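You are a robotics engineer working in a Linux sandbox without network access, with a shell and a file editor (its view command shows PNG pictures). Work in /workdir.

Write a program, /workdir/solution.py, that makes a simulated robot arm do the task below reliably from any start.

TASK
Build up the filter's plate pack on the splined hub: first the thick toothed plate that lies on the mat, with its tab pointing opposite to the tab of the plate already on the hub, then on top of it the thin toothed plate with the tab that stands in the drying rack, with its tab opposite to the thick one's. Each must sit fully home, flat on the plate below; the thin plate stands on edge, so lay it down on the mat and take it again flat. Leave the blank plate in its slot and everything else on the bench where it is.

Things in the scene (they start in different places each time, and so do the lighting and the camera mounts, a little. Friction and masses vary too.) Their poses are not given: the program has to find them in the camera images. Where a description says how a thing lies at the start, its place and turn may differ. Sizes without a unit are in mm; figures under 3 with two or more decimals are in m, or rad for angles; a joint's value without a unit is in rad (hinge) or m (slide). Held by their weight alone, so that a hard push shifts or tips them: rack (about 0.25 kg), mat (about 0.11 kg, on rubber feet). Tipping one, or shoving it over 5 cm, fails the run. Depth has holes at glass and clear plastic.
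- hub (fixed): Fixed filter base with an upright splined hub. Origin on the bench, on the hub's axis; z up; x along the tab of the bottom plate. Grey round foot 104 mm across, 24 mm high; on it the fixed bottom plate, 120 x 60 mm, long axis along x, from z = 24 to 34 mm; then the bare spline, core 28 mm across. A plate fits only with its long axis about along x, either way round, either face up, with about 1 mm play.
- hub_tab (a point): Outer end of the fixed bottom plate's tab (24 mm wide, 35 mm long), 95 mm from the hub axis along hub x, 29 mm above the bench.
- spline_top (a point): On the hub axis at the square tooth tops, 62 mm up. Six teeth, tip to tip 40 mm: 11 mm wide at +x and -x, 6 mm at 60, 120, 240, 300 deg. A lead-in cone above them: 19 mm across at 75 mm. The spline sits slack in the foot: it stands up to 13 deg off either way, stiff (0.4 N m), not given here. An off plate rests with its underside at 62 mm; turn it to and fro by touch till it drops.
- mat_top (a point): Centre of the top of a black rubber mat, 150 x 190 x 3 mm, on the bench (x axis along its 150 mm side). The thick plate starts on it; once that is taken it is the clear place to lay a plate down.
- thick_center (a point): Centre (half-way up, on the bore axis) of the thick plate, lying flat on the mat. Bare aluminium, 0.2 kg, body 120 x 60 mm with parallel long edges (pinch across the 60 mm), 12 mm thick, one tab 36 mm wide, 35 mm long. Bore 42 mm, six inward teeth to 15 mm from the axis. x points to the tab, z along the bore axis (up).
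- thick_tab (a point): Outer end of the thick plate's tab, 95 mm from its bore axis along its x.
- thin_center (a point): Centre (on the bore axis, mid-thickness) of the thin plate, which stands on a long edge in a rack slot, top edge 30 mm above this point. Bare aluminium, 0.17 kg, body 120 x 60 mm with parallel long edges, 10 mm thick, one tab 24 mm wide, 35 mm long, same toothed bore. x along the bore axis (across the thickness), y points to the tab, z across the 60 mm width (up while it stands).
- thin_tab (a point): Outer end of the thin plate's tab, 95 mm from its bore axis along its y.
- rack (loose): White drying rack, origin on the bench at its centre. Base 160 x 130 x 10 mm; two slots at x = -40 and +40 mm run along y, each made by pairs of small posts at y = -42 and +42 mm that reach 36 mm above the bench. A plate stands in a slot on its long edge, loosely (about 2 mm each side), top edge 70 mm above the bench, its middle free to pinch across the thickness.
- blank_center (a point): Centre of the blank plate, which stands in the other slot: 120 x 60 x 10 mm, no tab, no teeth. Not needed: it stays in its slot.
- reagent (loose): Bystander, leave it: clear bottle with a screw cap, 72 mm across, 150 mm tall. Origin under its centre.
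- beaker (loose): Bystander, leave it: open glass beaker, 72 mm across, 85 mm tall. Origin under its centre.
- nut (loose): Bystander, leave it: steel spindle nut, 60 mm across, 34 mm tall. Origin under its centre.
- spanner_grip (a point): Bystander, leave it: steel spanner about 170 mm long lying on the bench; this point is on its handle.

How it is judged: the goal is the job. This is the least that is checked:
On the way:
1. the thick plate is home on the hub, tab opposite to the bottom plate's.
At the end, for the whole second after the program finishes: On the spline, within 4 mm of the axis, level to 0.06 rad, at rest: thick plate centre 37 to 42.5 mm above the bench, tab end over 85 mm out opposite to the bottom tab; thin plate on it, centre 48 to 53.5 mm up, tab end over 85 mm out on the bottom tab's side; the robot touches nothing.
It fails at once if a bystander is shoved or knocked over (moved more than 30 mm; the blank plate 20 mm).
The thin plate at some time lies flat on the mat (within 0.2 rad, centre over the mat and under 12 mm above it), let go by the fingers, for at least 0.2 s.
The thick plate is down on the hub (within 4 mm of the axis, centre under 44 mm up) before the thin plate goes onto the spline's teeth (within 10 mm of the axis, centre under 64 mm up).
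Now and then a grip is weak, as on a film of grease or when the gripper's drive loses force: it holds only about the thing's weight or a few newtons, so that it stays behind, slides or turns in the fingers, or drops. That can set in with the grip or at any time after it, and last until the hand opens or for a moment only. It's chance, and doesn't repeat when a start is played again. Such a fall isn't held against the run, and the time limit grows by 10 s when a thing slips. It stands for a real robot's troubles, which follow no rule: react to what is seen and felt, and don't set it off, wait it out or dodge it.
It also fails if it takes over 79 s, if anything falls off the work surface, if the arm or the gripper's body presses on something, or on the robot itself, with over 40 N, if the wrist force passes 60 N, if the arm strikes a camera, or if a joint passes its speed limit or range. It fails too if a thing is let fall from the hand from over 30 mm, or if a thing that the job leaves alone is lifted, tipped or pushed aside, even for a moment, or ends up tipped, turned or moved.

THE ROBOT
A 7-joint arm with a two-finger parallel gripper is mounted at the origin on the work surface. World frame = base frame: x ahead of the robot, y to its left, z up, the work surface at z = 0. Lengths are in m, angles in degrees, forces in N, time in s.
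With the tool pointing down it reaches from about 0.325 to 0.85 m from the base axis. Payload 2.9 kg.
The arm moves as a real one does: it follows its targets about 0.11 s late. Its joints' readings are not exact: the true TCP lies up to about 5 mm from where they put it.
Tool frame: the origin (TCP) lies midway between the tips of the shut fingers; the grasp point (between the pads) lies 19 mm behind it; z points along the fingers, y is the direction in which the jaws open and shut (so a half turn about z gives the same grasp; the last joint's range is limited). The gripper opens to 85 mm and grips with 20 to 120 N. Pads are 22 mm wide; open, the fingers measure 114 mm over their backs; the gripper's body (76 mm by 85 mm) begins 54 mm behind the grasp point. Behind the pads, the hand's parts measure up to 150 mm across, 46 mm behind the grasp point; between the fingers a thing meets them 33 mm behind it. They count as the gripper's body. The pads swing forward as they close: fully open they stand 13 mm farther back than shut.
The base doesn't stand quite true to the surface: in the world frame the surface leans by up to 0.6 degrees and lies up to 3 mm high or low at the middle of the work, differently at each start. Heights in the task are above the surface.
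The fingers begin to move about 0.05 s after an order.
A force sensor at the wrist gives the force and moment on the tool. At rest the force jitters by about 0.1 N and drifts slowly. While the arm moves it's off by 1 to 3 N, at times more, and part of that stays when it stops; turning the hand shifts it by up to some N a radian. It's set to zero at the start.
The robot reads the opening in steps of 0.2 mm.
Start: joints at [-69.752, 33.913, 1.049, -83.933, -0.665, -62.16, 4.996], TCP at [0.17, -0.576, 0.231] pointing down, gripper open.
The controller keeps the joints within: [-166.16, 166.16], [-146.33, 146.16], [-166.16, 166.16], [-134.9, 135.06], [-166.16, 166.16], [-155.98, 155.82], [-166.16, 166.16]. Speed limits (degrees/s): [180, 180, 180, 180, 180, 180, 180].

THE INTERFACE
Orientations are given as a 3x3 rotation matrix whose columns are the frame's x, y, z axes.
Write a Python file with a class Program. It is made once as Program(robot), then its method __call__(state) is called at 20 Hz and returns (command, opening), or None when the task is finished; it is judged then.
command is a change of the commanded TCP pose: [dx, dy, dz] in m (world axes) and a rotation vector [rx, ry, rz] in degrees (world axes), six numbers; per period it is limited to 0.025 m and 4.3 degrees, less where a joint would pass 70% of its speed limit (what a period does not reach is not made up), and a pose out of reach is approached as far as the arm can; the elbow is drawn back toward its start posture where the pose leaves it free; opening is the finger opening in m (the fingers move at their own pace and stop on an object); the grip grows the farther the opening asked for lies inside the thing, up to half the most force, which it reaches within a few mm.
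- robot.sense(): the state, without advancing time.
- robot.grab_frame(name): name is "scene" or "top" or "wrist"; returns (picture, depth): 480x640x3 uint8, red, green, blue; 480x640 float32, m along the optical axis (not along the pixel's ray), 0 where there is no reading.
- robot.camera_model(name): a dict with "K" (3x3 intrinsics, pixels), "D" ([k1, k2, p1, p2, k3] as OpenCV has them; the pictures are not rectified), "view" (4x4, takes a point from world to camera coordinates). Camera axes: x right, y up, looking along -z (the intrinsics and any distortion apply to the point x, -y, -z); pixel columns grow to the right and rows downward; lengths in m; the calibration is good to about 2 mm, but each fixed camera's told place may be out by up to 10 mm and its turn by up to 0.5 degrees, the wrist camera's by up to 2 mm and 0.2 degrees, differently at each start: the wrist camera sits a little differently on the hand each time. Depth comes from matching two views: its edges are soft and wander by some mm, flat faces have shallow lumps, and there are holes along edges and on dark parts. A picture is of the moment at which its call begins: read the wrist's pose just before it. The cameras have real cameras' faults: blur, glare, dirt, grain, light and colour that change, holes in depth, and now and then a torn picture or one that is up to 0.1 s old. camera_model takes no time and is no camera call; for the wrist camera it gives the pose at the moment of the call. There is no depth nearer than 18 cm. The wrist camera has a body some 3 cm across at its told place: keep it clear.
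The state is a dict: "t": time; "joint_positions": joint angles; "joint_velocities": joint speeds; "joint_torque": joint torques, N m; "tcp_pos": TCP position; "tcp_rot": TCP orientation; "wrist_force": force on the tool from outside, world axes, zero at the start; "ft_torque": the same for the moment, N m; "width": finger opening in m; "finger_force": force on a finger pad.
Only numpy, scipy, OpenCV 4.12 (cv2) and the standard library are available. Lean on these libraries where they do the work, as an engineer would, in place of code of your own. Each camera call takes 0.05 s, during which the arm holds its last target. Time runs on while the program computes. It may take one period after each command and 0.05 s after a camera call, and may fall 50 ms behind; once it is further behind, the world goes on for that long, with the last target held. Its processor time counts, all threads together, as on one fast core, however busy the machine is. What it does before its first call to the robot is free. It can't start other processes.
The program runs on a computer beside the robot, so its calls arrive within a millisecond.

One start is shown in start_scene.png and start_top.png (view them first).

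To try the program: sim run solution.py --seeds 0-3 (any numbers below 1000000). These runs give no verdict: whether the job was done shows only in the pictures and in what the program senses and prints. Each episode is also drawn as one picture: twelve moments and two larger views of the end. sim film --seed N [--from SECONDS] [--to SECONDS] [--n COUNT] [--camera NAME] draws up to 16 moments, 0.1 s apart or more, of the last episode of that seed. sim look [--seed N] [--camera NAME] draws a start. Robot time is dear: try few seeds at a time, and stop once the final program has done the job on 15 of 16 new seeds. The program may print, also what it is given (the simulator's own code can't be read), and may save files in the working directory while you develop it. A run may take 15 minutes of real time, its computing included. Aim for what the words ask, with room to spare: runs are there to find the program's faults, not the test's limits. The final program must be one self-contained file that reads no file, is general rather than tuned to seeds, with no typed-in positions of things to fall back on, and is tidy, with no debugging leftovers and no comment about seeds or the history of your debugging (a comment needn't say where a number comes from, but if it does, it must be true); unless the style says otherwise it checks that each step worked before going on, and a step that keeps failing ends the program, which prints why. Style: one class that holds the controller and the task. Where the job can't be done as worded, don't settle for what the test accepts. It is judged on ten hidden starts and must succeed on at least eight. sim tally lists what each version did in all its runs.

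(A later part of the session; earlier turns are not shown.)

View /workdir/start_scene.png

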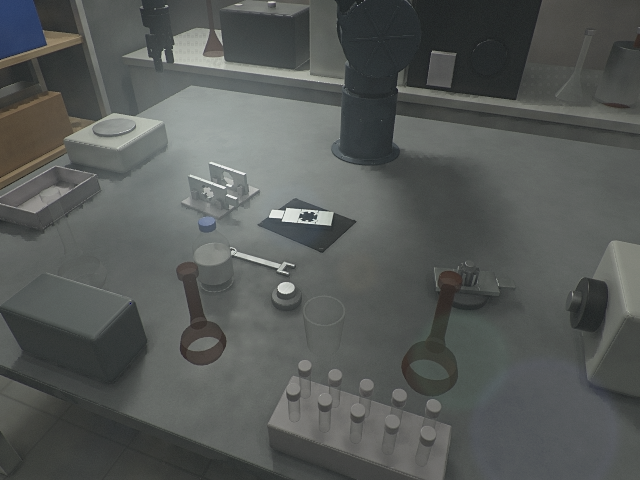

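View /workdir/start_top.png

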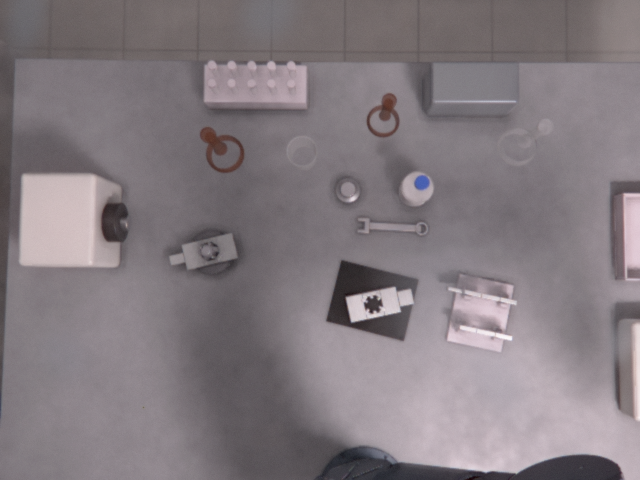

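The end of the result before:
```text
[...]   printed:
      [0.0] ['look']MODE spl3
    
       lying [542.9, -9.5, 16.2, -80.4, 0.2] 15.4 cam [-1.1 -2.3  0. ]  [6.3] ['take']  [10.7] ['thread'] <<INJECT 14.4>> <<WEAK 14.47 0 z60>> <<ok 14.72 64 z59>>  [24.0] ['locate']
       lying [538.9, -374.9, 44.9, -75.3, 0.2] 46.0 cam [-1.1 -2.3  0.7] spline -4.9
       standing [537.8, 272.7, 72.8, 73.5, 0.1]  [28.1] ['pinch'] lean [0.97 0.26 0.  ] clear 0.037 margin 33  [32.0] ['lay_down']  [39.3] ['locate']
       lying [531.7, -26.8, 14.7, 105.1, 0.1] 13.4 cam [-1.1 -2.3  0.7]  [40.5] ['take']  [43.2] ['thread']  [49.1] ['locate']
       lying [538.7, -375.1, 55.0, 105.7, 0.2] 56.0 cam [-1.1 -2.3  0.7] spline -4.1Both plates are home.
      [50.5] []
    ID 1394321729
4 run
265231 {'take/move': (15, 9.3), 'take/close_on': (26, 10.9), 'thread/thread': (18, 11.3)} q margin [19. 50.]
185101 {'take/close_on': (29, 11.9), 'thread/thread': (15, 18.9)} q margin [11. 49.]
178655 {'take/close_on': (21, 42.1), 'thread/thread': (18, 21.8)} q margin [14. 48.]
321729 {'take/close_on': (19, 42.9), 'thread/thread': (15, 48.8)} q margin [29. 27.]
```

```bash
cd /workdir; wc solution.py; grep -o "def [a-z_]*" solution.py | sort | uniq -d; sed -n '1,/# ---.* the arm/p' solution.py; awk 'length>120{print FNR": "$0}' solution.py | tail -3
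```

```text
  946  6145 52534 solution.py
"""Build the filter's plate pack: the thick plate from the mat, then the thin one from the rack.

The top camera's depth gives the rough layout and the obstacles, the wrist camera's the exact poses,
and the wrist force guides every contact. The task is a generator that yields one command a period.

Lengths are in m and angles in rad. A frame is a 4x4 matrix; a plate's frame lies on the face seen
from above, x toward the tab. A hand pose is the vector [x, y, z, tilt x, tilt y, yaw]: the tool
points down with its x axis at that yaw, and is then turned by the horizontal rotation vector tilt.
"""
from types import SimpleNamespace

import cv2
import numpy as np
from scipy.optimize import least_squares
from scipy.spatial import cKDTree
from scipy.spatial.transform import Rotation
from scipy.stats import siegelslopes

PERIOD = 0.05
UP = np.array([0.0, 0.0, 1.0])
DEG = np.pi / 180

# The things. seat: height of the underside when home; turn: of the tab from the hub's tab;
# hold: how far from the bore, toward the tab, the fingers take the plate when it lies flat.
PLATE_WIDTH = 0.060
THICK = SimpleNamespace(name="thick", thickness=0.012, seat=0.034, turn=np.pi, hold=0.008)
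THIN = SimpleNamespace(name="thin", thickness=0.010, seat=0.046, turn=0.0, hold=0.006)
TEETH_TOP, CONE_TOP, MAT_TOP = 0.062, 0.075, 0.003

# The robot.
START_JOINTS = np.array([-69.752, 33.913, 1.049, -83.933, -0.665, -62.16, 4.996]) * DEG
JOINT_LIMITS = np.array([166, 146, 166, 135, 166, 156, 166]) * DEG
JOINT_AXES = np.array([[0, 0, 1], [0, 1, 0], [0, 0, 1], [0, -1, 0], [0, 0, 1], [0, -1, 0], [0, 0, 1.0]])
LINKS = np.array([[0, 0.1266, 0.3713], [0, 0, 0.4755], [0, -0.0993, 0], [0, 0, 0.3737],
                  [0, -0.074, 0], [0, 0, 0.3591], [0, 0, 0]])
HAND_SPHERES = np.array([[0, 0, -0.02, 0.03], [0, 0.04, -0.065, 0.035], [0, -0.04, -0.065, 0.035],
                         [0, 0, -0.11, 0.055], [0.068, 0, -0.142, 0.03], [0, 0, -0.18, 0.055],
                         [0, 0, -0.26, 0.065], [0, 0, -0.36, 0.11]])
WIDE_OPEN = 0.085
FIRM_GRIP = 45          # N on a pad

# The way of working.
CELL = 0.002            # of the charts in which outlines are searched
MAP_CELL = 0.004        # of the top camera's map
MAP_ORIGIN, MAP_SHAPE = np.array([0.22, -0.62]), (190, 310)
PINCH_DEPTH = 0.024     # of the fingertips below the standing plate's top edge
PINCH_OFFSET = 0.016    # toward the tab, so that a fingertip cannot catch in the bore
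GLASS_HEIGHT = 0.18     # assumed, as the depth cannot tell
GRIP_OPENING = 0.076    # round a lying plate
ACCELERATION, TURN_SPEED, TURN_ACCELERATION = 1.5, 100 * DEG, 400 * DEG
LEAN = 35 * DEG         # of the hand while it lays the thin plate down
MAX_FAILURES = 5        # for one plate


class Program:
    def __init__(self, robot):
        self.robot = robot
        self.random = np.random.default_rng(0)
        self.templates = {name: self.outline_templates(name, step, cell) for name, step, cell in
                          (("thick", 5, CELL), ("thin", 5, CELL), ("edge", 3, CELL), ("mat", 4, MAP_CELL))}
        self.lenses = {}
        self.state = None
        self.pose = None            # where the hand is meant to be
        self.opening = WIDE_OPEN
        self.grip = None            # how the plate is held, while it is
        self.whereabouts = None     # where the plate in work is thought to be
        self.camera_error = np.zeros(3)     # of the wrist camera's told place, in the tool frame
        self.touched = False        # whether its z has been found by touch
        self.layout = None          # what survey() found
        self.hub = self.mat = None  # frames: on the bench, and on the mat's top
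        self.spline_turn = None     # the spline's yaw against the hub's
        self.obstacles = None       # a tree of points
        self.steps = self.task()

    def __call__(self, state):
        self.state = state
        command = next(self.steps, None)
        return None if command is None else (command, self.opening)

    # ---------------------------------------------------------------- geometry

    @staticmethod
    def wrap(angle):
        return (angle + np.pi) % (2 * np.pi) - np.pi

    @staticmethod
    def heading(yaw):
        return np.array([np.cos(yaw), np.sin(yaw), 0.0])

    @staticmethod
    def yaw_of(frame):
        return np.arctan2(frame[1, 0], frame[0, 0])

    @staticmethod
    def tilt_of(normal):
        """The horizontal rotation vector that turns UP into normal."""
        axis = np.array([-normal[1], normal[0], 0.0])
        return axis / np.sinc(np.arccos(np.clip(normal[2], -1, 1)) / np.pi)

    @classmethod
    def frame(cls, origin, yaw=0.0, normal=UP):
        frame = np.eye(4)
        frame[:3, :3] = (Rotation.from_rotvec(cls.tilt_of(normal)) * Rotation.from_rotvec(yaw * UP)).as_matrix()
        frame[:3, 3] = origin
        return frame

    @staticmethod
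    def rotation(pose):
        return Rotation.from_rotvec([pose[3], pose[4], 0]) * Rotation.from_euler("xz", [np.pi, pose[5]])

    @classmethod
    def hand_pose(cls, position, x_axis, back=UP):
        """The pose with the tool's x along x_axis and its z against back, yaw within the wrist's turn."""
        tilt = cls.tilt_of(back)
        level = Rotation.from_rotvec(-tilt).apply(x_axis)
        azimuth = np.arctan2(position[1], position[0])
        return np.r_[position, tilt[:2], azimuth + cls.wrap(np.arctan2(level[1], level[0]) - azimuth)]

    @staticmethod
    def shifted(pose, offset):
        return pose + np.r_[offset, 0, 0, 0]

    @staticmethod
    def tip_setback(width):
        """How far the fingertips stand behind the TCP at an opening (they swing on 57 mm links)."""
        return 0.0569 - np.sqrt(0.0571 ** 2 - (width / 2 - 0.0049) ** 2)

    @staticmethod
    def box(x, y, half_x, half_y):
        return np.maximum(abs(x) - half_x, abs(y) - half_y)

    @classmethod
    def outline(cls, name, x, y):
        """Signed distance from a thing's outline as seen from above, negative inside."""
        if name == "edge":
            return cls.box(x, y, 0.060, 0.005)
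        if name == "mat":
            return cls.box(x, y, 0.075, 0.095)
        if name == "spline":
            teeth = [cls.box(x * np.cos(a) + y * np.sin(a), y * np.cos(a) - x * np.sin(a), 0.020, half)
                     for a, half in ((0, 0.0055), (60 * DEG, 0.003), (120 * DEG, 0.003))]
            return np.min(teeth + [np.hypot(x, y) - 0.014], axis=0)
        tab = cls.box(x - 0.060, y, 0.035, 0.018 if name == "thick" else 0.012)
        return np.minimum(cls.box(x, y, 0.060, 0.030), tab)

    @staticmethod
    def turned_grid(yaw, cell, half):
        x, y = np.mgrid[-half:half + 1, -half:half + 1] * cell
        return x * np.cos(yaw) + y * np.sin(yaw), y * np.cos(yaw) - x * np.sin(yaw)

    @classmethod
    def outline_templates(cls, name, step, cell):
        """One template per yaw, positive inside the outline and negative on a rim; a perfect match scores 1."""
        templates = []
        for yaw in np.arange(0, 180 if name in ("edge", "mat") else 360, step) * DEG:
            x, y = cls.turned_grid(yaw, cell, round((0.135 if name == "mat" else 0.106) / cell))
            distance = cls.outline(name, x, y)
            inside, rim = distance < 0, (distance > 0) & (distance < 0.012)
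            if name in ("thick", "thin"):
                inside &= np.hypot(x, y) > 0.023
            templates.append((yaw, np.float32(inside / inside.sum() - rim / rim.sum()) / 2))
        return templates

    # ---------------------------------------------------------------- seeing

    def capture(self, camera):
        """An undistorted depth picture as world points, with the bench's plane and the heights above it."""
        model = self.robot.camera_model(camera)
        _, depth = self.robot.grab_frame(camera)
        K = np.array(model["K"])
        if camera not in self.lenses:
            maps = cv2.initUndistortRectifyMap(K, np.array(model["D"]), None, K, (640, 480), cv2.CV_32FC1)
            rows, columns = np.mgrid[:480, :640]
            self.lenses[camera] = maps, np.float32(np.dstack([columns, rows, np.ones_like(rows)]) @ np.linalg.inv(K).T)
        maps, rays = self.lenses[camera]
        to_camera = np.diag([1.0, -1, -1, 1]) @ model["view"]
        if camera == "wrist":
            to_camera = to_camera @ self.frame(self.state["tcp_rot"] @ self.camera_error)
        to_world = np.linalg.inv(to_camera)
        depth = cv2.remap(depth, *maps, cv2.INTER_NEAREST)
        view = SimpleNamespace(valid=depth > 0, projection=K @ to_camera[:3], eye=to_world[:3, 3],
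                               points=cv2.transform(rays * depth[..., None], to_world[:3]),
                               directions=lambda mask: rays[mask] @ to_world[:3, :3].T)
        sample = view.points[::7, ::7][view.valid[::7, ::7]]
        sample = sample[abs(sample[:, 2]) < 0.03]
        if len(sample) < 200:
            raise RuntimeError(f"the {camera} camera does not see the bench")
        view.bench, _ = self.dominant_plane(sample, 0.001 if camera == "wrist" else 0.005)
        view.height = self.distance_from(view, view.bench)
        return view

    @staticmethod
    def distance_from(view, frame):
        return cv2.transform(view.points, np.linalg.inv(frame)[2:3])

    @staticmethod
    def on_plane(frame, xy):
        """The point of a frame's plane that lies at xy."""
        return np.r_[xy[:2], frame[2, 3] - (xy[:2] - frame[:2, 3]) @ frame[:2, 2] / frame[2, 2]]

    def dominant_plane(self, points, tolerance):
        """RANSAC: the frame of the plane that has the most points close to it, and those points' mask."""
        a, b, c = points[self.random.integers(len(points), size=(3, 400))]
        normals = np.cross(b - a, c - a)
        normals[~normals.any(axis=1)] = UP
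        normals /= np.linalg.norm(normals, axis=1, keepdims=True)
        sample = points[::len(points) // 1500 + 1]
        best = np.minimum(abs(sample @ normals.T - (a * normals).sum(axis=1)), tolerance).sum(axis=0).argmin()
        inliers = abs((points - a[best]) @ normals[best]) < tolerance
        for _ in range(3):
            centre = points[inliers].mean(axis=0)
            normal = np.linalg.svd(points[inliers] - centre, full_matrices=False)[2][-1]
            inliers = abs((points - centre) @ normal) < tolerance
        return self.frame(centre, normal=np.float64(normal) * np.sign(normal[2])), inliers

    @staticmethod
    def resample(view, image, frame, cell, half):
        """The image as it falls on a frame's plane: a square about the origin, rows along x, columns along y."""
        chart_to_plane = np.array([[0, cell, -half * cell], [cell, 0, -half * cell], [0, 0, 0], [0, 0, 1]])
        return cv2.warpPerspective(np.float32(image), view.projection @ frame @ chart_to_plane,
                                   (2 * half + 1,) * 2, flags=cv2.INTER_LINEAR | cv2.WARP_INVERSE_MAP)

    def face_labels(self, view, frame):
        """Per pixel: 1 on the frame's plane, -1 where the camera sees past it, 0 where hidden or unknown."""
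        distance = self.distance_from(view, frame)
        return (np.float32(abs(distance) < 0.003) - (distance <= -0.003)) * view.valid

    def search(self, chart, templates, frame, cell):
        """The score and frame of the best match in a chart made by resample()."""
        best = None
        for yaw, template in templates:
            _, score, _, (column, row) = cv2.minMaxLoc(cv2.matchTemplate(chart, template, cv2.TM_CCORR))
            if best is None or score > best[0]:
                best = score, (np.array([row, column]) - (len(chart) - len(template)) / 2) * cell, yaw
        return best[0], frame @ self.frame(np.r_[best[1], 0], best[2])

    def refine(self, view, labels, name, frame):
        """Shift and turn the frame in its plane onto the labels' edges; also the share of labels that disagree."""
        cell = 0.0007
        half = 40 if name == "spline" else 145
        chart = self.resample(view, labels, frame, cell, half)
        x, y = self.turned_grid(0, cell, half)
        near = (abs(self.outline(name, x, y)) < 0.005) & (abs(chart) > 0.5)
        x, y, seen = x[near], y[near], chart[near]

        def misfit(p):
            dx, dy, cos, sin = x - p[0], y - p[1], np.cos(p[2]), np.sin(p[2])
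            return np.tanh(self.outline(name, dx * cos + dy * sin, dy * cos - dx * sin) / 0.001) + seen

        if len(seen) < 50:
            return frame, 1.0
        fit = least_squares(misfit, np.zeros(3), x_scale=[0.001, 0.001, 0.02], ftol=1e-4, max_nfev=15)
        return frame @ self.frame([fit.x[0], fit.x[1], 0], fit.x[2]), np.mean(abs(fit.fun) > 1.2)

    def height_of(self, view, frame):
        return (frame[:3, 3] - view.bench[:3, 3]) @ view.bench[:3, 2]

    def find_lying(self, view, name, near, accept=lambda frame: True):
        """The frame of the best flat or sloping plate face around near, or None."""
        points = view.points[::3, ::3][(view.valid & (view.height > 0.006))[::3, ::3]]
        points = points[(np.linalg.norm(points[:, :2] - near[:2], axis=1) < 0.17) & (points[:, 2] < 0.13)]
        best_score, best = 0.5, None
        for _ in range(6):
            if len(points) < 200 or best_score > 0.75:
                break
            plane, inliers = self.dominant_plane(points, 0.0015)
            points = points[~inliers]
            if plane[2, 2] < 0.6 or inliers.sum() < 150:
                continue
            labels = self.face_labels(view, plane)
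            score, frame = self.search(self.resample(view, labels, plane, CELL, 100), self.templates[name], plane, CELL)
            if score > best_score and accept(frame):
                frame, wrong = self.refine(view, labels, name, frame)
                if wrong < 0.13:
                    best_score, best = score, self.flatten(view, name, frame)
        return best

    def flatten(self, view, name, frame):
        """Lay the frame on the points well inside the face, away from the depth's soft edges."""
        x, y, z = cv2.transform(view.points[::2, ::2], np.linalg.inv(frame)[:3])[view.valid[::2, ::2]].T
        inner = (self.outline(name, x, y) < -0.004) & (np.hypot(x, y) > 0.027) & (abs(z) < 0.003)
        slope_x, slope_y, lift = np.linalg.lstsq(np.c_[x, y, np.ones_like(x)][inner], z[inner], rcond=None)[0]
        normal = np.array([-slope_x, -slope_y, 1.0])
        return frame @ self.frame(lift * UP, normal=normal / np.linalg.norm(normal))

    def ridges(self, view, near):
        """For each long, high thing around near: a frame on its crest, x along it."""
        high = view.valid & (view.height > 0.045) & (view.height < 0.11)
        _, regions, stats, _ = cv2.connectedComponentsWithStats(np.uint8(high))
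        for region in np.flatnonzero(stats[1:, cv2.CC_STAT_AREA] > 500) + 1:
            points = np.float64(view.points[regions == region])
            centre = points.mean(axis=0)
            axis = np.linalg.svd((points - centre)[:, :2], full_matrices=False)[2][0]
            along = (points - centre)[:, :2] @ axis
            if np.linalg.norm(centre[:2] - near[:2]) > 0.2 or np.ptp(along) < 0.08:
                continue
            bins = np.round(along / 0.005)
            places = np.unique(bins)
            slope, level = siegelslopes([np.percentile(points[bins == place, 2], 80) for place in places], places * 0.005)
            normal = np.r_[-slope * axis, 1] / np.hypot(slope, 1)
            yield self.frame(np.r_[centre[:2], level], np.arctan2(axis[1], axis[0]), normal)

    def find_standing(self, view, near):
        """The frame of the top edge of the standing plate that has a tab, in the rack or out of it, or None."""
        for ridge in self.ridges(view, near):
            labels = self.face_labels(view, ridge)
            score, frame = self.search(self.resample(view, labels, ridge, CELL, 80), self.templates["edge"], ridge, CELL)
            frame, wrong = self.refine(view, labels, "edge", frame)
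            if score < 0.45 or wrong > 0.08:
                continue
            points = cv2.transform(view.points, np.linalg.inv(frame)[:3])[view.valid]
            x, y, z = points.T
            tab = points[(self.box(abs(x) - 0.080, y, 0.015, 0.014) < 0) & (abs(z + 0.0175) < 0.003)]
            if len(tab) > 60:
                top = np.median(z[(self.outline("edge", x, y) < -0.002) & (abs(z) < 0.005)])
                end, aside, drop = np.median(tab, axis=0)
                back = np.array([0, -aside if abs(aside) > 0.002 else 0, -drop])
                return frame @ self.frame(top * UP, 0 if end > 0 else np.pi, back / np.linalg.norm(back))
        return None

    def measure_spline(self, view, face):
        """The spline's yaw against the hub's, from the teeth over a plate face centred on the hub."""
        normal = view.bench[:3, 2]
        frame = self.frame(face[:3, 3] + (TEETH_TOP - self.height_of(view, face)) * normal, self.yaw_of(self.hub), normal)
        labels = np.sign(self.distance_from(view, frame) + 0.003) * view.valid
        chart = self.resample(view, labels, frame, 0.0007, 34)
        turns = np.arange(-16, 17, 2) * DEG
        scores = [-(np.sign(self.outline("spline", *self.turned_grid(turn, 0.0007, 34))) * chart).sum() for turn in turns]
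        teeth, _ = self.refine(view, labels, "spline", frame @ self.frame(np.zeros(3), turns[np.argmax(scores)]))
        return np.clip(self.wrap(self.yaw_of(teeth) - self.yaw_of(self.hub)), -14 * DEG, 14 * DEG)

    def measure_mat(self, view, face):
        """Find the mat under a plate's face by its step above the bench, and clear it of obstacles."""
        top = self.frame(self.on_plane(view.bench, face[:3, 3]) + MAT_TOP * UP)
        labels = np.sign(view.height - MAT_TOP / 2) * (view.valid & (view.height < 0.02))
        score, mat = self.search(self.resample(view, labels, top, MAP_CELL, 52), self.templates["mat"], top, MAP_CELL)
        if score < 0.4:
            raise RuntimeError("the wrist camera does not show the mat")
        self.mat = mat
        x, y = ((self.obstacles.data - mat[:3, 3]) @ mat[:3, :2]).T
        self.obstacles = cKDTree(self.obstacles.data[self.outline("mat", x, y) > 0.008], balanced_tree=False)

    def survey(self):
        """Rough frames of the hub, the rack and the thick plate, and the obstacles, from the top camera."""
        view = self.capture("top")
        cells = np.int32(np.floor((view.points[..., :2] - MAP_ORIGIN) / MAP_CELL + 0.5))
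        used = view.valid & (cells >= 0).all(axis=2) & (cells < MAP_SHAPE).all(axis=2) & (abs(view.height - 0.14) < 0.17)
        index = np.ravel_multi_index(cells[used].T, MAP_SHAPE)
        count, total = (np.bincount(index, weights, np.prod(MAP_SHAPE)).reshape(MAP_SHAPE)
                        for weights in (None, view.height[used]))
        heights = np.float32(total / np.maximum(count, 1))
        heights = np.where(count > 0, heights, cv2.medianBlur(heights, 5))
        hub = self.match_relief(heights, self.hub_relief, 360, 10)
        rack = self.match_relief(heights, self.rack_relief, 180, 6)
        thick = self.match_relief(heights, self.plate_relief, 360, 10) @ self.frame((MAT_TOP + THICK.thickness) * UP)

        # Obstacles are columns of points. Glass shows only as holes in the depth and is taken to be tall.
        solid = np.c_[np.argwhere(heights > 0.02) * MAP_CELL + MAP_ORIGIN, heights[heights > 0.02]][::2]
        holes = cv2.morphologyEx(np.uint8(~view.valid), cv2.MORPH_OPEN, np.ones((3, 3), np.uint8)) > 0
        rays = view.directions(holes)[::3]
        glass = view.eye - rays * view.eye[2] / rays[:, 2:] + GLASS_HEIGHT * UP
        for thing, radius in ((thick, 0.11), (rack, 0.13), (hub, 0.115)):
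            glass = glass[np.linalg.norm(glass[:, :2] - thing[:2, 3], axis=1) > radius]
        tops = np.vstack([solid, glass])
        tops = tops[tops[:, 0] > 0.25]
        return hub, rack, thick, np.vstack([tops * [1, 1, share] for share in (0.25, 0.5, 0.75, 1)])

    @classmethod
    def plate_relief(cls, x, y):
        """The thick plate on the mat."""
        distance = cls.outline("thick", x, y)
        return MAT_TOP + THICK.thickness * ((distance < 0) & (np.hypot(x, y) > 0.018)), distance < 0.02

    @classmethod
    def hub_relief(cls, x, y):
        radius = np.hypot(x, y)
        height = np.select([radius < 0.011, radius < 0.018, cls.outline("thin", x, y) < 0, radius < 0.052],
                           [CONE_TOP, TEETH_TOP, THICK.seat, 0.024])
        return height, (radius < 0.07) | (cls.box(x, y, 0.11, 0.04) < 0)

    @classmethod
    def rack_relief(cls, x, y):
        """With x along the slots."""
        height = np.select([cls.box(x, abs(y) - 0.04, 0.06, 0.006) < 0, cls.box(x, y, 0.065, 0.08) < 0], [0.07, 0.01])
        return height, cls.box(x, y, 0.075, 0.09) < 0

    def match_relief(self, heights, relief, span, step):
        """The frame on the bench at which a relief fits the height map best."""
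        half, matches = 28, []
        for yaw in np.arange(0, span, step) * DEG:
            height, mask = relief(*self.turned_grid(yaw, MAP_CELL, half))
            height = cv2.GaussianBlur(np.float32(height), (0, 0), 1)
            error, _, corner, _ = cv2.minMaxLoc(cv2.matchTemplate(heights, height, cv2.TM_SQDIFF, mask=np.float32(mask)))
            matches.append((error / (height ** 2 * mask).sum(), corner[::-1], yaw))
        error, corner, yaw = min(matches)
        if error > 0.45:
            raise RuntimeError("the top camera does not show the hub, the rack and the thick plate")
        return self.frame(np.r_[MAP_ORIGIN + np.add(corner, half) * MAP_CELL, 0], yaw)

    # ---------------------------------------------------------------- the arm
696:         x_axis = self.heading(self.yaw_of(guess)) * (self.nearest_side(guess) if rough else self.grip_side(plate, guess))
831:                 speed = 0.009 if self.grip.disturbed else np.interp(aim.height, [TEETH_TOP + 0.003, CONE_TOP], [0.009, 0.025])
944:                 yield self.command(self.leaning_pose(pivot + advance * forward, lean, x_axis, reach, slope, self.opening))
```

```bash
cd /workdir; awk 'length>120{print FILENAME":"NR": "$0}' solution.py; cat solution.py
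```

```text
solution.py:299:             slope, level = siegelslopes([np.percentile(points[bins == place, 2], 80) for place in places], places * 0.005)
solution.py:307:             score, frame = self.search(self.resample(view, labels, ridge, CELL, 80), self.templates["edge"], ridge, CELL)
solution.py:324:         frame = self.frame(face[:3, 3] + (TEETH_TOP - self.height_of(view, face)) * normal, self.yaw_of(self.hub), normal)
solution.py:328:         scores = [-(np.sign(self.outline("spline", *self.turned_grid(turn, 0.0007, 34))) * chart).sum() for turn in turns]
solution.py:347:         used = view.valid & (cells >= 0).all(axis=2) & (cells < MAP_SHAPE).all(axis=2) & (abs(view.height - 0.14) < 0.17)
solution.py:393:             error, _, corner, _ = cv2.minMaxLoc(cv2.matchTemplate(heights, height, cv2.TM_SQDIFF, mask=np.float32(mask)))
solution.py:696:         x_axis = self.heading(self.yaw_of(guess)) * (self.nearest_side(guess) if rough else self.grip_side(plate, guess))
solution.py:831:                 speed = 0.009 if self.grip.disturbed else np.interp(aim.height, [TEETH_TOP + 0.003, CONE_TOP], [0.009, 0.025])
solution.py:944:                 yield self.command(self.leaning_pose(pivot + advance * forward, lean, x_axis, reach, slope, self.opening))
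"""Build the filter's plate pack: the thick plate from the mat, then the thin one from the rack.

The top camera's depth gives the rough layout and the obstacles, the wrist camera's the exact poses,
and the wrist force guides every contact. The task is a generator that yields one command a period.

Lengths are in m and angles in rad. A frame is a 4x4 matrix; a plate's frame lies on the face seen
from above, x toward the tab. A hand pose is the vector [x, y, z, tilt x, tilt y, yaw]: the tool
points down with its x axis at that yaw, and is then turned by the horizontal rotation vector tilt.
"""
from types import SimpleNamespace

import cv2
import numpy as np
from scipy.optimize import least_squares
from scipy.spatial import cKDTree
from scipy.spatial.transform import Rotation
from scipy.stats import siegelslopes

PERIOD = 0.05
UP = np.array([0.0, 0.0, 1.0])
DEG = np.pi / 180

# The things. seat: height of the underside when home; turn: of the tab from the hub's tab;
# hold: how far from the bore, toward the tab, the fingers take the plate when it lies flat.
PLATE_WIDTH = 0.060
THICK = SimpleNamespace(name="thick", thickness=0.012, seat=0.034, turn=np.pi, hold=0.008)
THIN = SimpleNamespace(name="thin", thickness=0.010, seat=0.046, turn=0.0, hold=0.006)
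TEETH_TOP, CONE_TOP, MAT_TOP = 0.062, 0.075, 0.003

# The robot.
START_JOINTS = np.array([-69.752, 33.913, 1.049, -83.933, -0.665, -62.16, 4.996]) * DEG
JOINT_LIMITS = np.array([166, 146, 166, 135, 166, 156, 166]) * DEG
JOINT_AXES = np.array([[0, 0, 1], [0, 1, 0], [0, 0, 1], [0, -1, 0], [0, 0, 1], [0, -1, 0], [0, 0, 1.0]])
LINKS = np.array([[0, 0.1266, 0.3713], [0, 0, 0.4755], [0, -0.0993, 0], [0, 0, 0.3737],
                  [0, -0.074, 0], [0, 0, 0.3591], [0, 0, 0]])
HAND_SPHERES = np.array([[0, 0, -0.02, 0.03], [0, 0.04, -0.065, 0.035], [0, -0.04, -0.065, 0.035],
                         [0, 0, -0.11, 0.055], [0.068, 0, -0.142, 0.03], [0, 0, -0.18, 0.055],
                         [0, 0, -0.26, 0.065], [0, 0, -0.36, 0.11]])
WIDE_OPEN = 0.085
FIRM_GRIP = 45          # N on a pad

# The way of working.
CELL = 0.002            # of the charts in which outlines are searched
MAP_CELL = 0.004        # of the top camera's map
MAP_ORIGIN, MAP_SHAPE = np.array([0.22, -0.62]), (190, 310)
PINCH_DEPTH = 0.024     # of the fingertips below the standing plate's top edge
PINCH_OFFSET = 0.016    # toward the tab, so that a fingertip cannot catch in the bore
GLASS_HEIGHT = 0.18     # assumed, as the depth cannot tell
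GRIP_OPENING = 0.076    # round a lying plate
ACCELERATION, TURN_SPEED, TURN_ACCELERATION = 1.5, 100 * DEG, 400 * DEG
LEAN = 35 * DEG         # of the hand while it lays the thin plate down
MAX_FAILURES = 5        # for one plate


class Program:
    def __init__(self, robot):
        self.robot = robot
        self.random = np.random.default_rng(0)
        self.templates = {name: self.outline_templates(name, step, cell) for name, step, cell in
                          (("thick", 5, CELL), ("thin", 5, CELL), ("edge", 3, CELL), ("mat", 4, MAP_CELL))}
        self.lenses = {}
        self.state = None
        self.pose = None            # where the hand is meant to be
        self.opening = WIDE_OPEN
        self.grip = None            # how the plate is held, while it is
        self.whereabouts = None     # where the plate in work is thought to be
        self.camera_error = np.zeros(3)     # of the wrist camera's told place, in the tool frame
        self.touched = False        # whether its z has been found by touch
        self.layout = None          # what survey() found
        self.hub = self.mat = None  # frames: on the bench, and on the mat's top
        self.spline_turn = None     # the spline's yaw against the hub's
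        self.obstacles = None       # a tree of points
        self.steps = self.task()

    def __call__(self, state):
        self.state = state
        command = next(self.steps, None)
        return None if command is None else (command, self.opening)

    # ---------------------------------------------------------------- geometry

    @staticmethod
    def wrap(angle):
        return (angle + np.pi) % (2 * np.pi) - np.pi

    @staticmethod
    def heading(yaw):
        return np.array([np.cos(yaw), np.sin(yaw), 0.0])

    @staticmethod
    def yaw_of(frame):
        return np.arctan2(frame[1, 0], frame[0, 0])

    @staticmethod
    def tilt_of(normal):
        """The horizontal rotation vector that turns UP into normal."""
        axis = np.array([-normal[1], normal[0], 0.0])
        return axis / np.sinc(np.arccos(np.clip(normal[2], -1, 1)) / np.pi)

    @classmethod
    def frame(cls, origin, yaw=0.0, normal=UP):
        frame = np.eye(4)
        frame[:3, :3] = (Rotation.from_rotvec(cls.tilt_of(normal)) * Rotation.from_rotvec(yaw * UP)).as_matrix()
        frame[:3, 3] = origin
        return frame

    @staticmethod
    def rotation(pose):
        return Rotation.from_rotvec([pose[3], pose[4], 0]) * Rotation.from_euler("xz", [np.pi, pose[5]])

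    @classmethod
    def hand_pose(cls, position, x_axis, back=UP):
        """The pose with the tool's x along x_axis and its z against back, yaw within the wrist's turn."""
        tilt = cls.tilt_of(back)
        level = Rotation.from_rotvec(-tilt).apply(x_axis)
        azimuth = np.arctan2(position[1], position[0])
        return np.r_[position, tilt[:2], azimuth + cls.wrap(np.arctan2(level[1], level[0]) - azimuth)]

    @staticmethod
    def shifted(pose, offset):
        return pose + np.r_[offset, 0, 0, 0]

    @staticmethod
    def tip_setback(width):
        """How far the fingertips stand behind the TCP at an opening (they swing on 57 mm links)."""
        return 0.0569 - np.sqrt(0.0571 ** 2 - (width / 2 - 0.0049) ** 2)

    @staticmethod
    def box(x, y, half_x, half_y):
        return np.maximum(abs(x) - half_x, abs(y) - half_y)

    @classmethod
    def outline(cls, name, x, y):
        """Signed distance from a thing's outline as seen from above, negative inside."""
        if name == "edge":
            return cls.box(x, y, 0.060, 0.005)
        if name == "mat":
            return cls.box(x, y, 0.075, 0.095)
        if name == "spline":
            teeth = [cls.box(x * np.cos(a) + y * np.sin(a), y * np.cos(a) - x * np.sin(a), 0.020, half)
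                     for a, half in ((0, 0.0055), (60 * DEG, 0.003), (120 * DEG, 0.003))]
            return np.min(teeth + [np.hypot(x, y) - 0.014], axis=0)
        tab = cls.box(x - 0.060, y, 0.035, 0.018 if name == "thick" else 0.012)
        return np.minimum(cls.box(x, y, 0.060, 0.030), tab)

    @staticmethod
    def turned_grid(yaw, cell, half):
        x, y = np.mgrid[-half:half + 1, -half:half + 1] * cell
        return x * np.cos(yaw) + y * np.sin(yaw), y * np.cos(yaw) - x * np.sin(yaw)

    @classmethod
    def outline_templates(cls, name, step, cell):
        """One template per yaw, positive inside the outline and negative on a rim; a perfect match scores 1."""
        templates = []
        for yaw in np.arange(0, 180 if name in ("edge", "mat") else 360, step) * DEG:
            x, y = cls.turned_grid(yaw, cell, round((0.135 if name == "mat" else 0.106) / cell))
            distance = cls.outline(name, x, y)
            inside, rim = distance < 0, (distance > 0) & (distance < 0.012)
            if name in ("thick", "thin"):
                inside &= np.hypot(x, y) > 0.023
            templates.append((yaw, np.float32(inside / inside.sum() - rim / rim.sum()) / 2))
        return templates

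    # ---------------------------------------------------------------- seeing

    def capture(self, camera):
        """An undistorted depth picture as world points, with the bench's plane and the heights above it."""
        model = self.robot.camera_model(camera)
        _, depth = self.robot.grab_frame(camera)
        K = np.array(model["K"])
        if camera not in self.lenses:
            maps = cv2.initUndistortRectifyMap(K, np.array(model["D"]), None, K, (640, 480), cv2.CV_32FC1)
            rows, columns = np.mgrid[:480, :640]
            self.lenses[camera] = maps, np.float32(np.dstack([columns, rows, np.ones_like(rows)]) @ np.linalg.inv(K).T)
        maps, rays = self.lenses[camera]
        to_camera = np.diag([1.0, -1, -1, 1]) @ model["view"]
        if camera == "wrist":
            to_camera = to_camera @ self.frame(self.state["tcp_rot"] @ self.camera_error)
        to_world = np.linalg.inv(to_camera)
        depth = cv2.remap(depth, *maps, cv2.INTER_NEAREST)
        view = SimpleNamespace(valid=depth > 0, projection=K @ to_camera[:3], eye=to_world[:3, 3],
                               points=cv2.transform(rays * depth[..., None], to_world[:3]),
                               directions=lambda mask: rays[mask] @ to_world[:3, :3].T)
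        sample = view.points[::7, ::7][view.valid[::7, ::7]]
        sample = sample[abs(sample[:, 2]) < 0.03]
        if len(sample) < 200:
            raise RuntimeError(f"the {camera} camera does not see the bench")
        view.bench, _ = self.dominant_plane(sample, 0.001 if camera == "wrist" else 0.005)
        view.height = self.distance_from(view, view.bench)
        return view

    @staticmethod
    def distance_from(view, frame):
        return cv2.transform(view.points, np.linalg.inv(frame)[2:3])

    @staticmethod
    def on_plane(frame, xy):
        """The point of a frame's plane that lies at xy."""
        return np.r_[xy[:2], frame[2, 3] - (xy[:2] - frame[:2, 3]) @ frame[:2, 2] / frame[2, 2]]

    def dominant_plane(self, points, tolerance):
        """RANSAC: the frame of the plane that has the most points close to it, and those points' mask."""
        a, b, c = points[self.random.integers(len(points), size=(3, 400))]
        normals = np.cross(b - a, c - a)
        normals[~normals.any(axis=1)] = UP
        normals /= np.linalg.norm(normals, axis=1, keepdims=True)
        sample = points[::len(points) // 1500 + 1]
        best = np.minimum(abs(sample @ normals.T - (a * normals).sum(axis=1)), tolerance).sum(axis=0).argmin()
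        inliers = abs((points - a[best]) @ normals[best]) < tolerance
        for _ in range(3):
            centre = points[inliers].mean(axis=0)
            normal = np.linalg.svd(points[inliers] - centre, full_matrices=False)[2][-1]
            inliers = abs((points - centre) @ normal) < tolerance
        return self.frame(centre, normal=np.float64(normal) * np.sign(normal[2])), inliers

    @staticmethod
    def resample(view, image, frame, cell, half):
        """The image as it falls on a frame's plane: a square about the origin, rows along x, columns along y."""
        chart_to_plane = np.array([[0, cell, -half * cell], [cell, 0, -half * cell], [0, 0, 0], [0, 0, 1]])
        return cv2.warpPerspective(np.float32(image), view.projection @ frame @ chart_to_plane,
                                   (2 * half + 1,) * 2, flags=cv2.INTER_LINEAR | cv2.WARP_INVERSE_MAP)

    def face_labels(self, view, frame):
        """Per pixel: 1 on the frame's plane, -1 where the camera sees past it, 0 where hidden or unknown."""
        distance = self.distance_from(view, frame)
        return (np.float32(abs(distance) < 0.003) - (distance <= -0.003)) * view.valid

    def search(self, chart, templates, frame, cell):
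        """The score and frame of the best match in a chart made by resample()."""
        best = None
        for yaw, template in templates:
            _, score, _, (column, row) = cv2.minMaxLoc(cv2.matchTemplate(chart, template, cv2.TM_CCORR))
            if best is None or score > best[0]:
                best = score, (np.array([row, column]) - (len(chart) - len(template)) / 2) * cell, yaw
        return best[0], frame @ self.frame(np.r_[best[1], 0], best[2])

    def refine(self, view, labels, name, frame):
        """Shift and turn the frame in its plane onto the labels' edges; also the share of labels that disagree."""
        cell = 0.0007
        half = 40 if name == "spline" else 145
        chart = self.resample(view, labels, frame, cell, half)
        x, y = self.turned_grid(0, cell, half)
        near = (abs(self.outline(name, x, y)) < 0.005) & (abs(chart) > 0.5)
        x, y, seen = x[near], y[near], chart[near]

        def misfit(p):
            dx, dy, cos, sin = x - p[0], y - p[1], np.cos(p[2]), np.sin(p[2])
            return np.tanh(self.outline(name, dx * cos + dy * sin, dy * cos - dx * sin) / 0.001) + seen

        if len(seen) < 50:
            return frame, 1.0
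        fit = least_squares(misfit, np.zeros(3), x_scale=[0.001, 0.001, 0.02], ftol=1e-4, max_nfev=15)
        return frame @ self.frame([fit.x[0], fit.x[1], 0], fit.x[2]), np.mean(abs(fit.fun) > 1.2)

    def height_of(self, view, frame):
        return (frame[:3, 3] - view.bench[:3, 3]) @ view.bench[:3, 2]

    def find_lying(self, view, name, near, accept=lambda frame: True):
        """The frame of the best flat or sloping plate face around near, or None."""
        points = view.points[::3, ::3][(view.valid & (view.height > 0.006))[::3, ::3]]
        points = points[(np.linalg.norm(points[:, :2] - near[:2], axis=1) < 0.17) & (points[:, 2] < 0.13)]
        best_score, best = 0.5, None
        for _ in range(6):
            if len(points) < 200 or best_score > 0.75:
                break
            plane, inliers = self.dominant_plane(points, 0.0015)
            points = points[~inliers]
            if plane[2, 2] < 0.6 or inliers.sum() < 150:
                continue
            labels = self.face_labels(view, plane)
            score, frame = self.search(self.resample(view, labels, plane, CELL, 100), self.templates[name], plane, CELL)
            if score > best_score and accept(frame):
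                frame, wrong = self.refine(view, labels, name, frame)
< truncated lines 283-697 >
...4 or frame[2, 2] < 0.99
                    or self.height_of(view, frame) > plate.seat + 0.004)

        if self.state["tcp_pos"][2] < 0.09 and progress.unsure:
            yield from self.let_go(min(self.state["width"] + 0.014, WIDE_OPEN))
            yield from self.move(self.shifted(self.pose, self.rotation(self.pose).apply([0, 0, -0.06])))
        guess = self.whereabouts
        rough = progress.unsure or progress.in_rack
        x_axis = self.heading(self.yaw_of(guess)) * (self.nearest_side(guess) if rough else self.grip_side(plate, guess))
        first = 0.24 if progress.unsure else 0.21 if rough else guess[2, 3] + 0.09
        for offset, height in ((0, first), (0.07, 0.26), (-0.07, 0.26), (0, 0.32)):
            place = guess[:3, 3] + offset * x_axis
            view = yield from self.look(place, x_axis, height)
            face = self.find_standing(view, place) if plate is THIN and height > 0.2 else None
            standing = face is not None
            if not standing:
                face = self.find_lying(view, plate.name, place, not_in_pack)
            if face is not None:
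                self.whereabouts = face
                return view, face, standing
        raise RuntimeError("the plate is nowhere to be seen")

    def take(self, plate, view, face):
        """Grip a lying plate across its width, the fingertips just short of its underside."""
        resting = self.height_of(view, face) < plate.thickness + MAT_TOP + 0.003
        if resting or face[:3, 2] @ view.bench[:3, 2] > np.cos(0.03):
            face = self.frame(face[:3, 3], self.yaw_of(face), view.bench[:3, 2])
        tab, normal = face[:3, 0], face[:3, 2]

        # Grip near the centre of mass, or else where there is room for the fingers.
        x, y, z = cv2.transform(view.points, np.linalg.inv(face)[:3])[view.valid].T
        beside = x[(abs(abs(y) - 0.044) < 0.010) & (z > 0.002 - plate.thickness)]
        hold = min((plate.hold, 0.02, -0.01, 0.035, -0.03), key=lambda at: np.sum(abs(beside - at) < 0.014) // 40)
        side, opening = self.grip_side(plate, face), GRIP_OPENING
        underside = face[:3, 3] + hold * tab - plate.thickness * normal

        def tips_at(height, width):
            return self.hand_pose(underside + (height - self.tip_setback(width)) * normal, side * tab, normal)

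        self.opening = opening
        yield from self.travel(tips_at(plate.thickness + 0.012, opening))
        yield from self.settle(0.002)
        if resting and not self.touched:
            # Feel once for the mat, to learn the camera's error in height.
            yield from self.move(tips_at(0.0045, opening), speed=0.06)
            felt = (yield from self.touch_down(0.010, 0.006)) - tips_at(0, opening)[2]
            yield from self.move(tips_at(felt + 0.016, opening))
            yield from self.wait(0.1)
            if felt > 0.005:
                raise RuntimeError("the fingers met something above the plate's underside")
            self.camera_error[2], self.touched = felt, True
            self.hub[:3, 3] += felt * normal
            underside = underside + felt * normal
            self.mat[2, 3] = underside[2]
        yield from self.move(tips_at(0.0015, PLATE_WIDTH), speed=0.05)
        yield from self.settle(0.0008)
        width, position = yield from self.close_on(PLATE_WIDTH)
        to_tcp = position - underside
        self.grip = SimpleNamespace(plate=plate, width=width, side=side, flat=True, disturbed=False,
                                    along=hold + to_tcp @ tab, above=to_tcp @ normal)
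        if normal[2] < np.cos(3 * DEG):
            # A plate found aslant is lifted clear before it is levelled.
            clear = np.r_[self.pose[:2], CONE_TOP + 0.02 + 0.1 * np.linalg.norm(normal[:2]), self.pose[3:]]
            yield from self.move(clear, speed=0.08)
            yield from self.move(clear * [1, 1, 1, 0, 0, 1])

    def holding_at(self, point, tab, normal):
        """The hand pose that puts the held plate's underside, at its bore, on point."""
        grip = self.grip
        return self.hand_pose(point + grip.along * tab + grip.above * normal, grip.side * tab, normal)

    def on_spline(self):
        """Whether the held plate's bore is round the spline or its cone."""
        bore = self.pose[:3] - self.grip.along * self.grip.side * self.heading(self.pose[5])
        return self.off_axis(bore) < 0.010 and bore[2] - self.grip.above - self.hub[2, 3] < CONE_TOP

    def leave_spline(self):
        if self.on_spline():
            yield from self.move(np.r_[self.pose[:2], self.hub[2, 3] + CONE_TOP + 0.010, self.pose[3:]], speed=0.05)

    def put_on_mat(self):
        """Set the held plate down on the mat and let go."""
        if not self.grip.flat:
            return (yield from self.lay_down())
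        tab = self.grip.side * self.heading(self.pose[5])
        if self.wrist_margin(self.mat[:3, 3], self.grip.side * tab) < 20 * DEG:
            tab = self.grip.side * self.heading(0)
        yield from self.leave_spline()
        yield from self.travel(self.holding_at(self.mat[:3, 3] + 0.04 * UP, tab, UP), below=0.01)
        yield from self.settle(0.002)
        yield from self.touch_down(0.055, 0.014, clear=0.03)
        yield from self.let_go(GRIP_OPENING)
        self.whereabouts = self.frame(self.pose[:3] * [1, 1, 0] + 0.015 * UP, np.arctan2(tab[1], tab[0]))

    def thread(self):
        """Lower the held plate over the spline, turn it to the hub's line, press it home and let go."""
        plate = self.grip.plate
        yaw = self.yaw_of(self.hub) + plate.turn
        aim = SimpleNamespace(axis=self.hub[:3, 3], turn=self.spline_turn, height=CONE_TOP + 0.008)
        facing = self.wrap(self.pose[5] + (self.grip.side < 0) * np.pi - yaw)
        if self.on_spline() and abs(facing) < 25 * DEG:
            aim.turn, aim.height = facing, (self.pose[:3] - aim.axis) @ self.hub[:3, 2] - self.grip.above
            aim.axis = aim.axis + self.pose[:3] - self.pose_on_hub(aim)[:3]
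            if aim.height > TEETH_TOP:
                aim.turn, aim.height = self.spline_turn, aim.height + 0.004
                yield from self.move(self.pose_on_hub(aim))
        else:
            yield from self.leave_spline()
            yield from self.travel(self.pose_on_hub(aim), below=0.005, speed=0.35)
            yield from self.settle()
        rest = yield from self.rest_force()
        yield from self.find_teeth(aim, rest)
        yield from self.press_home(aim, rest)
        yield from self.let_go(GRIP_OPENING)
        self.whereabouts = self.frame(aim.axis + (plate.seat + plate.thickness) * UP, yaw)

    def pose_on_hub(self, aim):
        """The hand pose for an aim: the bore's axis, the underside's height and the turn from the hub's line."""
        normal = self.hub[:3, 2]
        tab = self.frame(aim.axis, self.yaw_of(self.hub) + self.grip.plate.turn + aim.turn, normal)[:3, 0]
        return self.holding_at(aim.axis + aim.height * normal, tab, normal)

    def underside_height(self):
        return (self.state["tcp_pos"] - self.hub[:3, 3]) @ self.hub[:3, 2] - self.grip.above

    def give_way(self, aim, rest):
        """Move the aim along with any sideways force, and return the upward force."""
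        force = self.state["wrist_force"] - rest
        push = force @ self.hub[:3, 2]
        side = force - push * self.hub[:3, 2]
        aim.axis = aim.axis + (4e-5 * side * (1 - 1 / max(np.linalg.norm(side), 1))).clip(-0.0005, 0.0005)
        return push

    def find_teeth(self, aim, rest):
        """Sink over the cone until the teeth mesh. Where the plate rests on them: lift, turn to or fro, feel again."""
        others = sorted(np.arange(-12, 13, 6) * DEG, key=lambda turn: abs(turn - aim.turn))[1:]
        while True:
            blocked = 0
            while blocked < 14 and aim.height > TEETH_TOP - 0.02:
                push, reached = self.give_way(aim, rest), self.underside_height()
                if reached < TEETH_TOP - 0.005:
                    return
                blocked = blocked + 1 if push > 3.5 else max(blocked - 1, 0)
                speed = 0.009 if self.grip.disturbed else np.interp(aim.height, [TEETH_TOP + 0.003, CONE_TOP], [0.009, 0.025])
                aim.height -= PERIOD * np.interp(push, [2, 4, 6, 25, 40], [speed, 0.003, 0, 0, -0.015])
                yield self.command(self.pose_on_hub(aim))
            reached = self.underside_height()
            if not others or reached > TEETH_TOP + 0.009:
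                raise RuntimeError(f"the plate sticks with its underside {reached * 1000:.0f} mm up")
            aim.height = reached + 0.010
            yield from self.move(self.pose_on_hub(aim))
            yield from self.wait(0.1)
            aim.turn = others.pop(0)
            yield from self.move(self.pose_on_hub(aim))

    def press_home(self, aim, rest):
        """Sink the meshed plate as far as it goes.

        On the way it is turned a little past the hub's line and back: that takes the spline along and frees the teeth.
        """
        seat, jammed = self.grip.plate.seat, 0
        turns = [-np.sign(aim.turn) * 3 * DEG, 0.0] if abs(aim.turn) > 3 * DEG else [0.0]
        aim.height = max(aim.height, seat + 0.006)
        for _ in range(round(6 / PERIOD)):
            push, reached = self.give_way(aim, rest), self.underside_height()
            jammed = jammed + 1 if push > 11 else 0
            if jammed > 8 or (jammed > 1 and push > 18):
                break
            expected = seat + (0.009 if self.grip.disturbed else 0.0)   # a plate that has slid arrives early
            speed = np.interp(aim.height, [expected + 0.002, expected + 0.008], [0.006, 0.025])
            if turns:
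                aim.turn += np.clip(turns[0] - aim.turn, -1.2 * DEG, 1.2 * DEG)
                if np.isclose(aim.turn, turns[0]):
                    turns.pop(0)
                speed *= aim.height > expected + 0.004
            elif reached < seat - 0.002 or (push > 5 and reached < expected + 0.002):
                break
            aim.height -= PERIOD * np.interp(push, [7, 14], [speed, 0])
            yield self.command(self.pose_on_hub(aim))
        aim.height = reached + 0.0005
        yield self.command(self.pose_on_hub(aim))

    def pinch(self, edge):
        """Grip the standing plate across its thickness and lift it clear."""
        side, tab, normal = self.nearest_side(edge), edge[:3, 0], edge[:3, 2]
        top = edge[:3, 3] + PINCH_OFFSET * tab
        self.opening = 0.032
        yield from self.travel(self.hand_pose(top + 0.015 * normal, side * tab, normal))
        yield from self.settle(0.002)
        # Come back up to the grip, so that the joints reverse before the plate is held in its slot.
        for depth in (PINCH_DEPTH + 0.006, PINCH_DEPTH):
            yield from self.move(self.hand_pose(top - depth * normal, side * tab, normal), speed=0.1)
        yield from self.wait(0.2)
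        yield from self.settle(0.0008)
        width, _ = yield from self.close_on(THIN.thickness)
        self.grip = SimpleNamespace(plate=THIN, width=width, side=side, flat=False, disturbed=False)
        yield from self.move(self.shifted(self.pose, 0.027 * normal), speed=0.06)

    def leaning_pose(self, pivot, lean, x_axis, reach, slope, opening):
        """The hand leaning toward lean, the lower fingertip at reach from the pivot on a line of this slope."""
        back = np.cos(LEAN) * UP + np.sin(LEAN) * lean
        across = np.sin(LEAN) * UP - np.cos(LEAN) * lean
        tip = pivot + reach * (np.cos(slope) * lean + np.sin(slope) * UP)
        return self.hand_pose(tip + across * opening / 2 - back * self.tip_setback(opening), x_axis, back)

    def plan_lay_down(self):
        """Choose the way to lean that keeps the hand clear, the joints in range and the turns short."""
        options = []
        for azimuth in np.arange(0, 360, 15) * DEG:
            lean = self.heading(azimuth)
            for x_axis in (np.cross(UP, lean), np.cross(lean, UP)):
                tab = self.grip.side * x_axis
                for shift in (0.0, 0.025):
                    centre = self.mat[:3, 3] - shift * lean - 0.008 * tab
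                    face = self.frame(centre + THIN.thickness * UP, np.arctan2(tab[1], tab[0]))
                    pivot = centre + PINCH_OFFSET * tab - PLATE_WIDTH / 2 * lean
                    last = self.leaning_pose(pivot, lean, x_axis, 0.075, 9 * DEG, 0.028)
                    on_hub = self.hand_pose(self.hub[:3, 3], self.grip.side * self.hub[:3, 0])
                    score = (min(self.clearance(last), 0.035) / 0.004 - 20 * shift
                             + min(max(self.grip_margins(THIN, face).values()), 20 * DEG) / (4 * DEG)
                             - 0.5 * abs(last[5] - self.pose[5]) - 0.5 * abs(on_hub[5] - last[5]))
                    options.append((score, last, pivot, lean, x_axis, face))
        best_score, best = -np.inf, None
        for score, last, *plan in sorted(options, key=lambda option: -option[0]):
            if score <= best_score:
                break
            score -= max(15 * DEG - self.joint_margin(last), 0) / (2 * DEG)
            if score > best_score:
                best_score, best = score, plan
        return best

    def lay_down(self):
        """Set the pinched plate's lower edge on the mat, aslant, and lower the rest on one fingertip."""
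        pivot, lean, x_axis, face = self.plan_lay_down()
        reach, slope = PLATE_WIDTH - PINCH_DEPTH, np.pi / 2 - LEAN
        touching = self.leaning_pose(pivot, lean, x_axis, reach, slope, THIN.thickness)
        hover = self.shifted(touching, 0.045 * UP)
        yield from self.travel(np.r_[hover[:2], hover[2] + 0.02, 0, 0, hover[5]], below=reach, speed=0.35)
        yield from self.move(hover, speed=0.2)
        yield from self.settle(0.003)
        early = (yield from self.touch_down(0.06, 0.014, clear=0.036)) - touching[2]
        pivot = pivot + early * UP
        self.grip, self.whereabouts = None, face

        # Loosen; take up what the plate has slid out; draw back to its rim; swing down; slip out.
        slid = max(early - 0.004, 0) / np.cos(LEAN)
        stages = [  # periods, reach, slope, opening, advance along the tool
            (0, reach, slope, THIN.thickness, 0),
            (6, reach, slope - 3 * DEG, 0.018, 0),
            (round(slid / 0.0015), reach, slope - 3 * DEG, 0.018, slid),
            (10, 0.050, 33 * DEG, 0.022, slid),
            (14, 0.052, 14 * DEG, 0.028, slid),
            (4, 0.075, 10 * DEG, 0.028, slid)]
        forward = self.rotation(touching).apply(UP)
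        for begin, end in zip(stages, stages[1:]):
            for reach, slope, self.opening, advance in np.linspace(begin[1:], end[1:], end[0] + 1)[1:]:
                yield self.command(self.leaning_pose(pivot + advance * forward, lean, x_axis, reach, slope, self.opening))
        yield from self.wait(0.15)
        yield from self.move(self.shifted(self.pose, 0.04 * UP))
```

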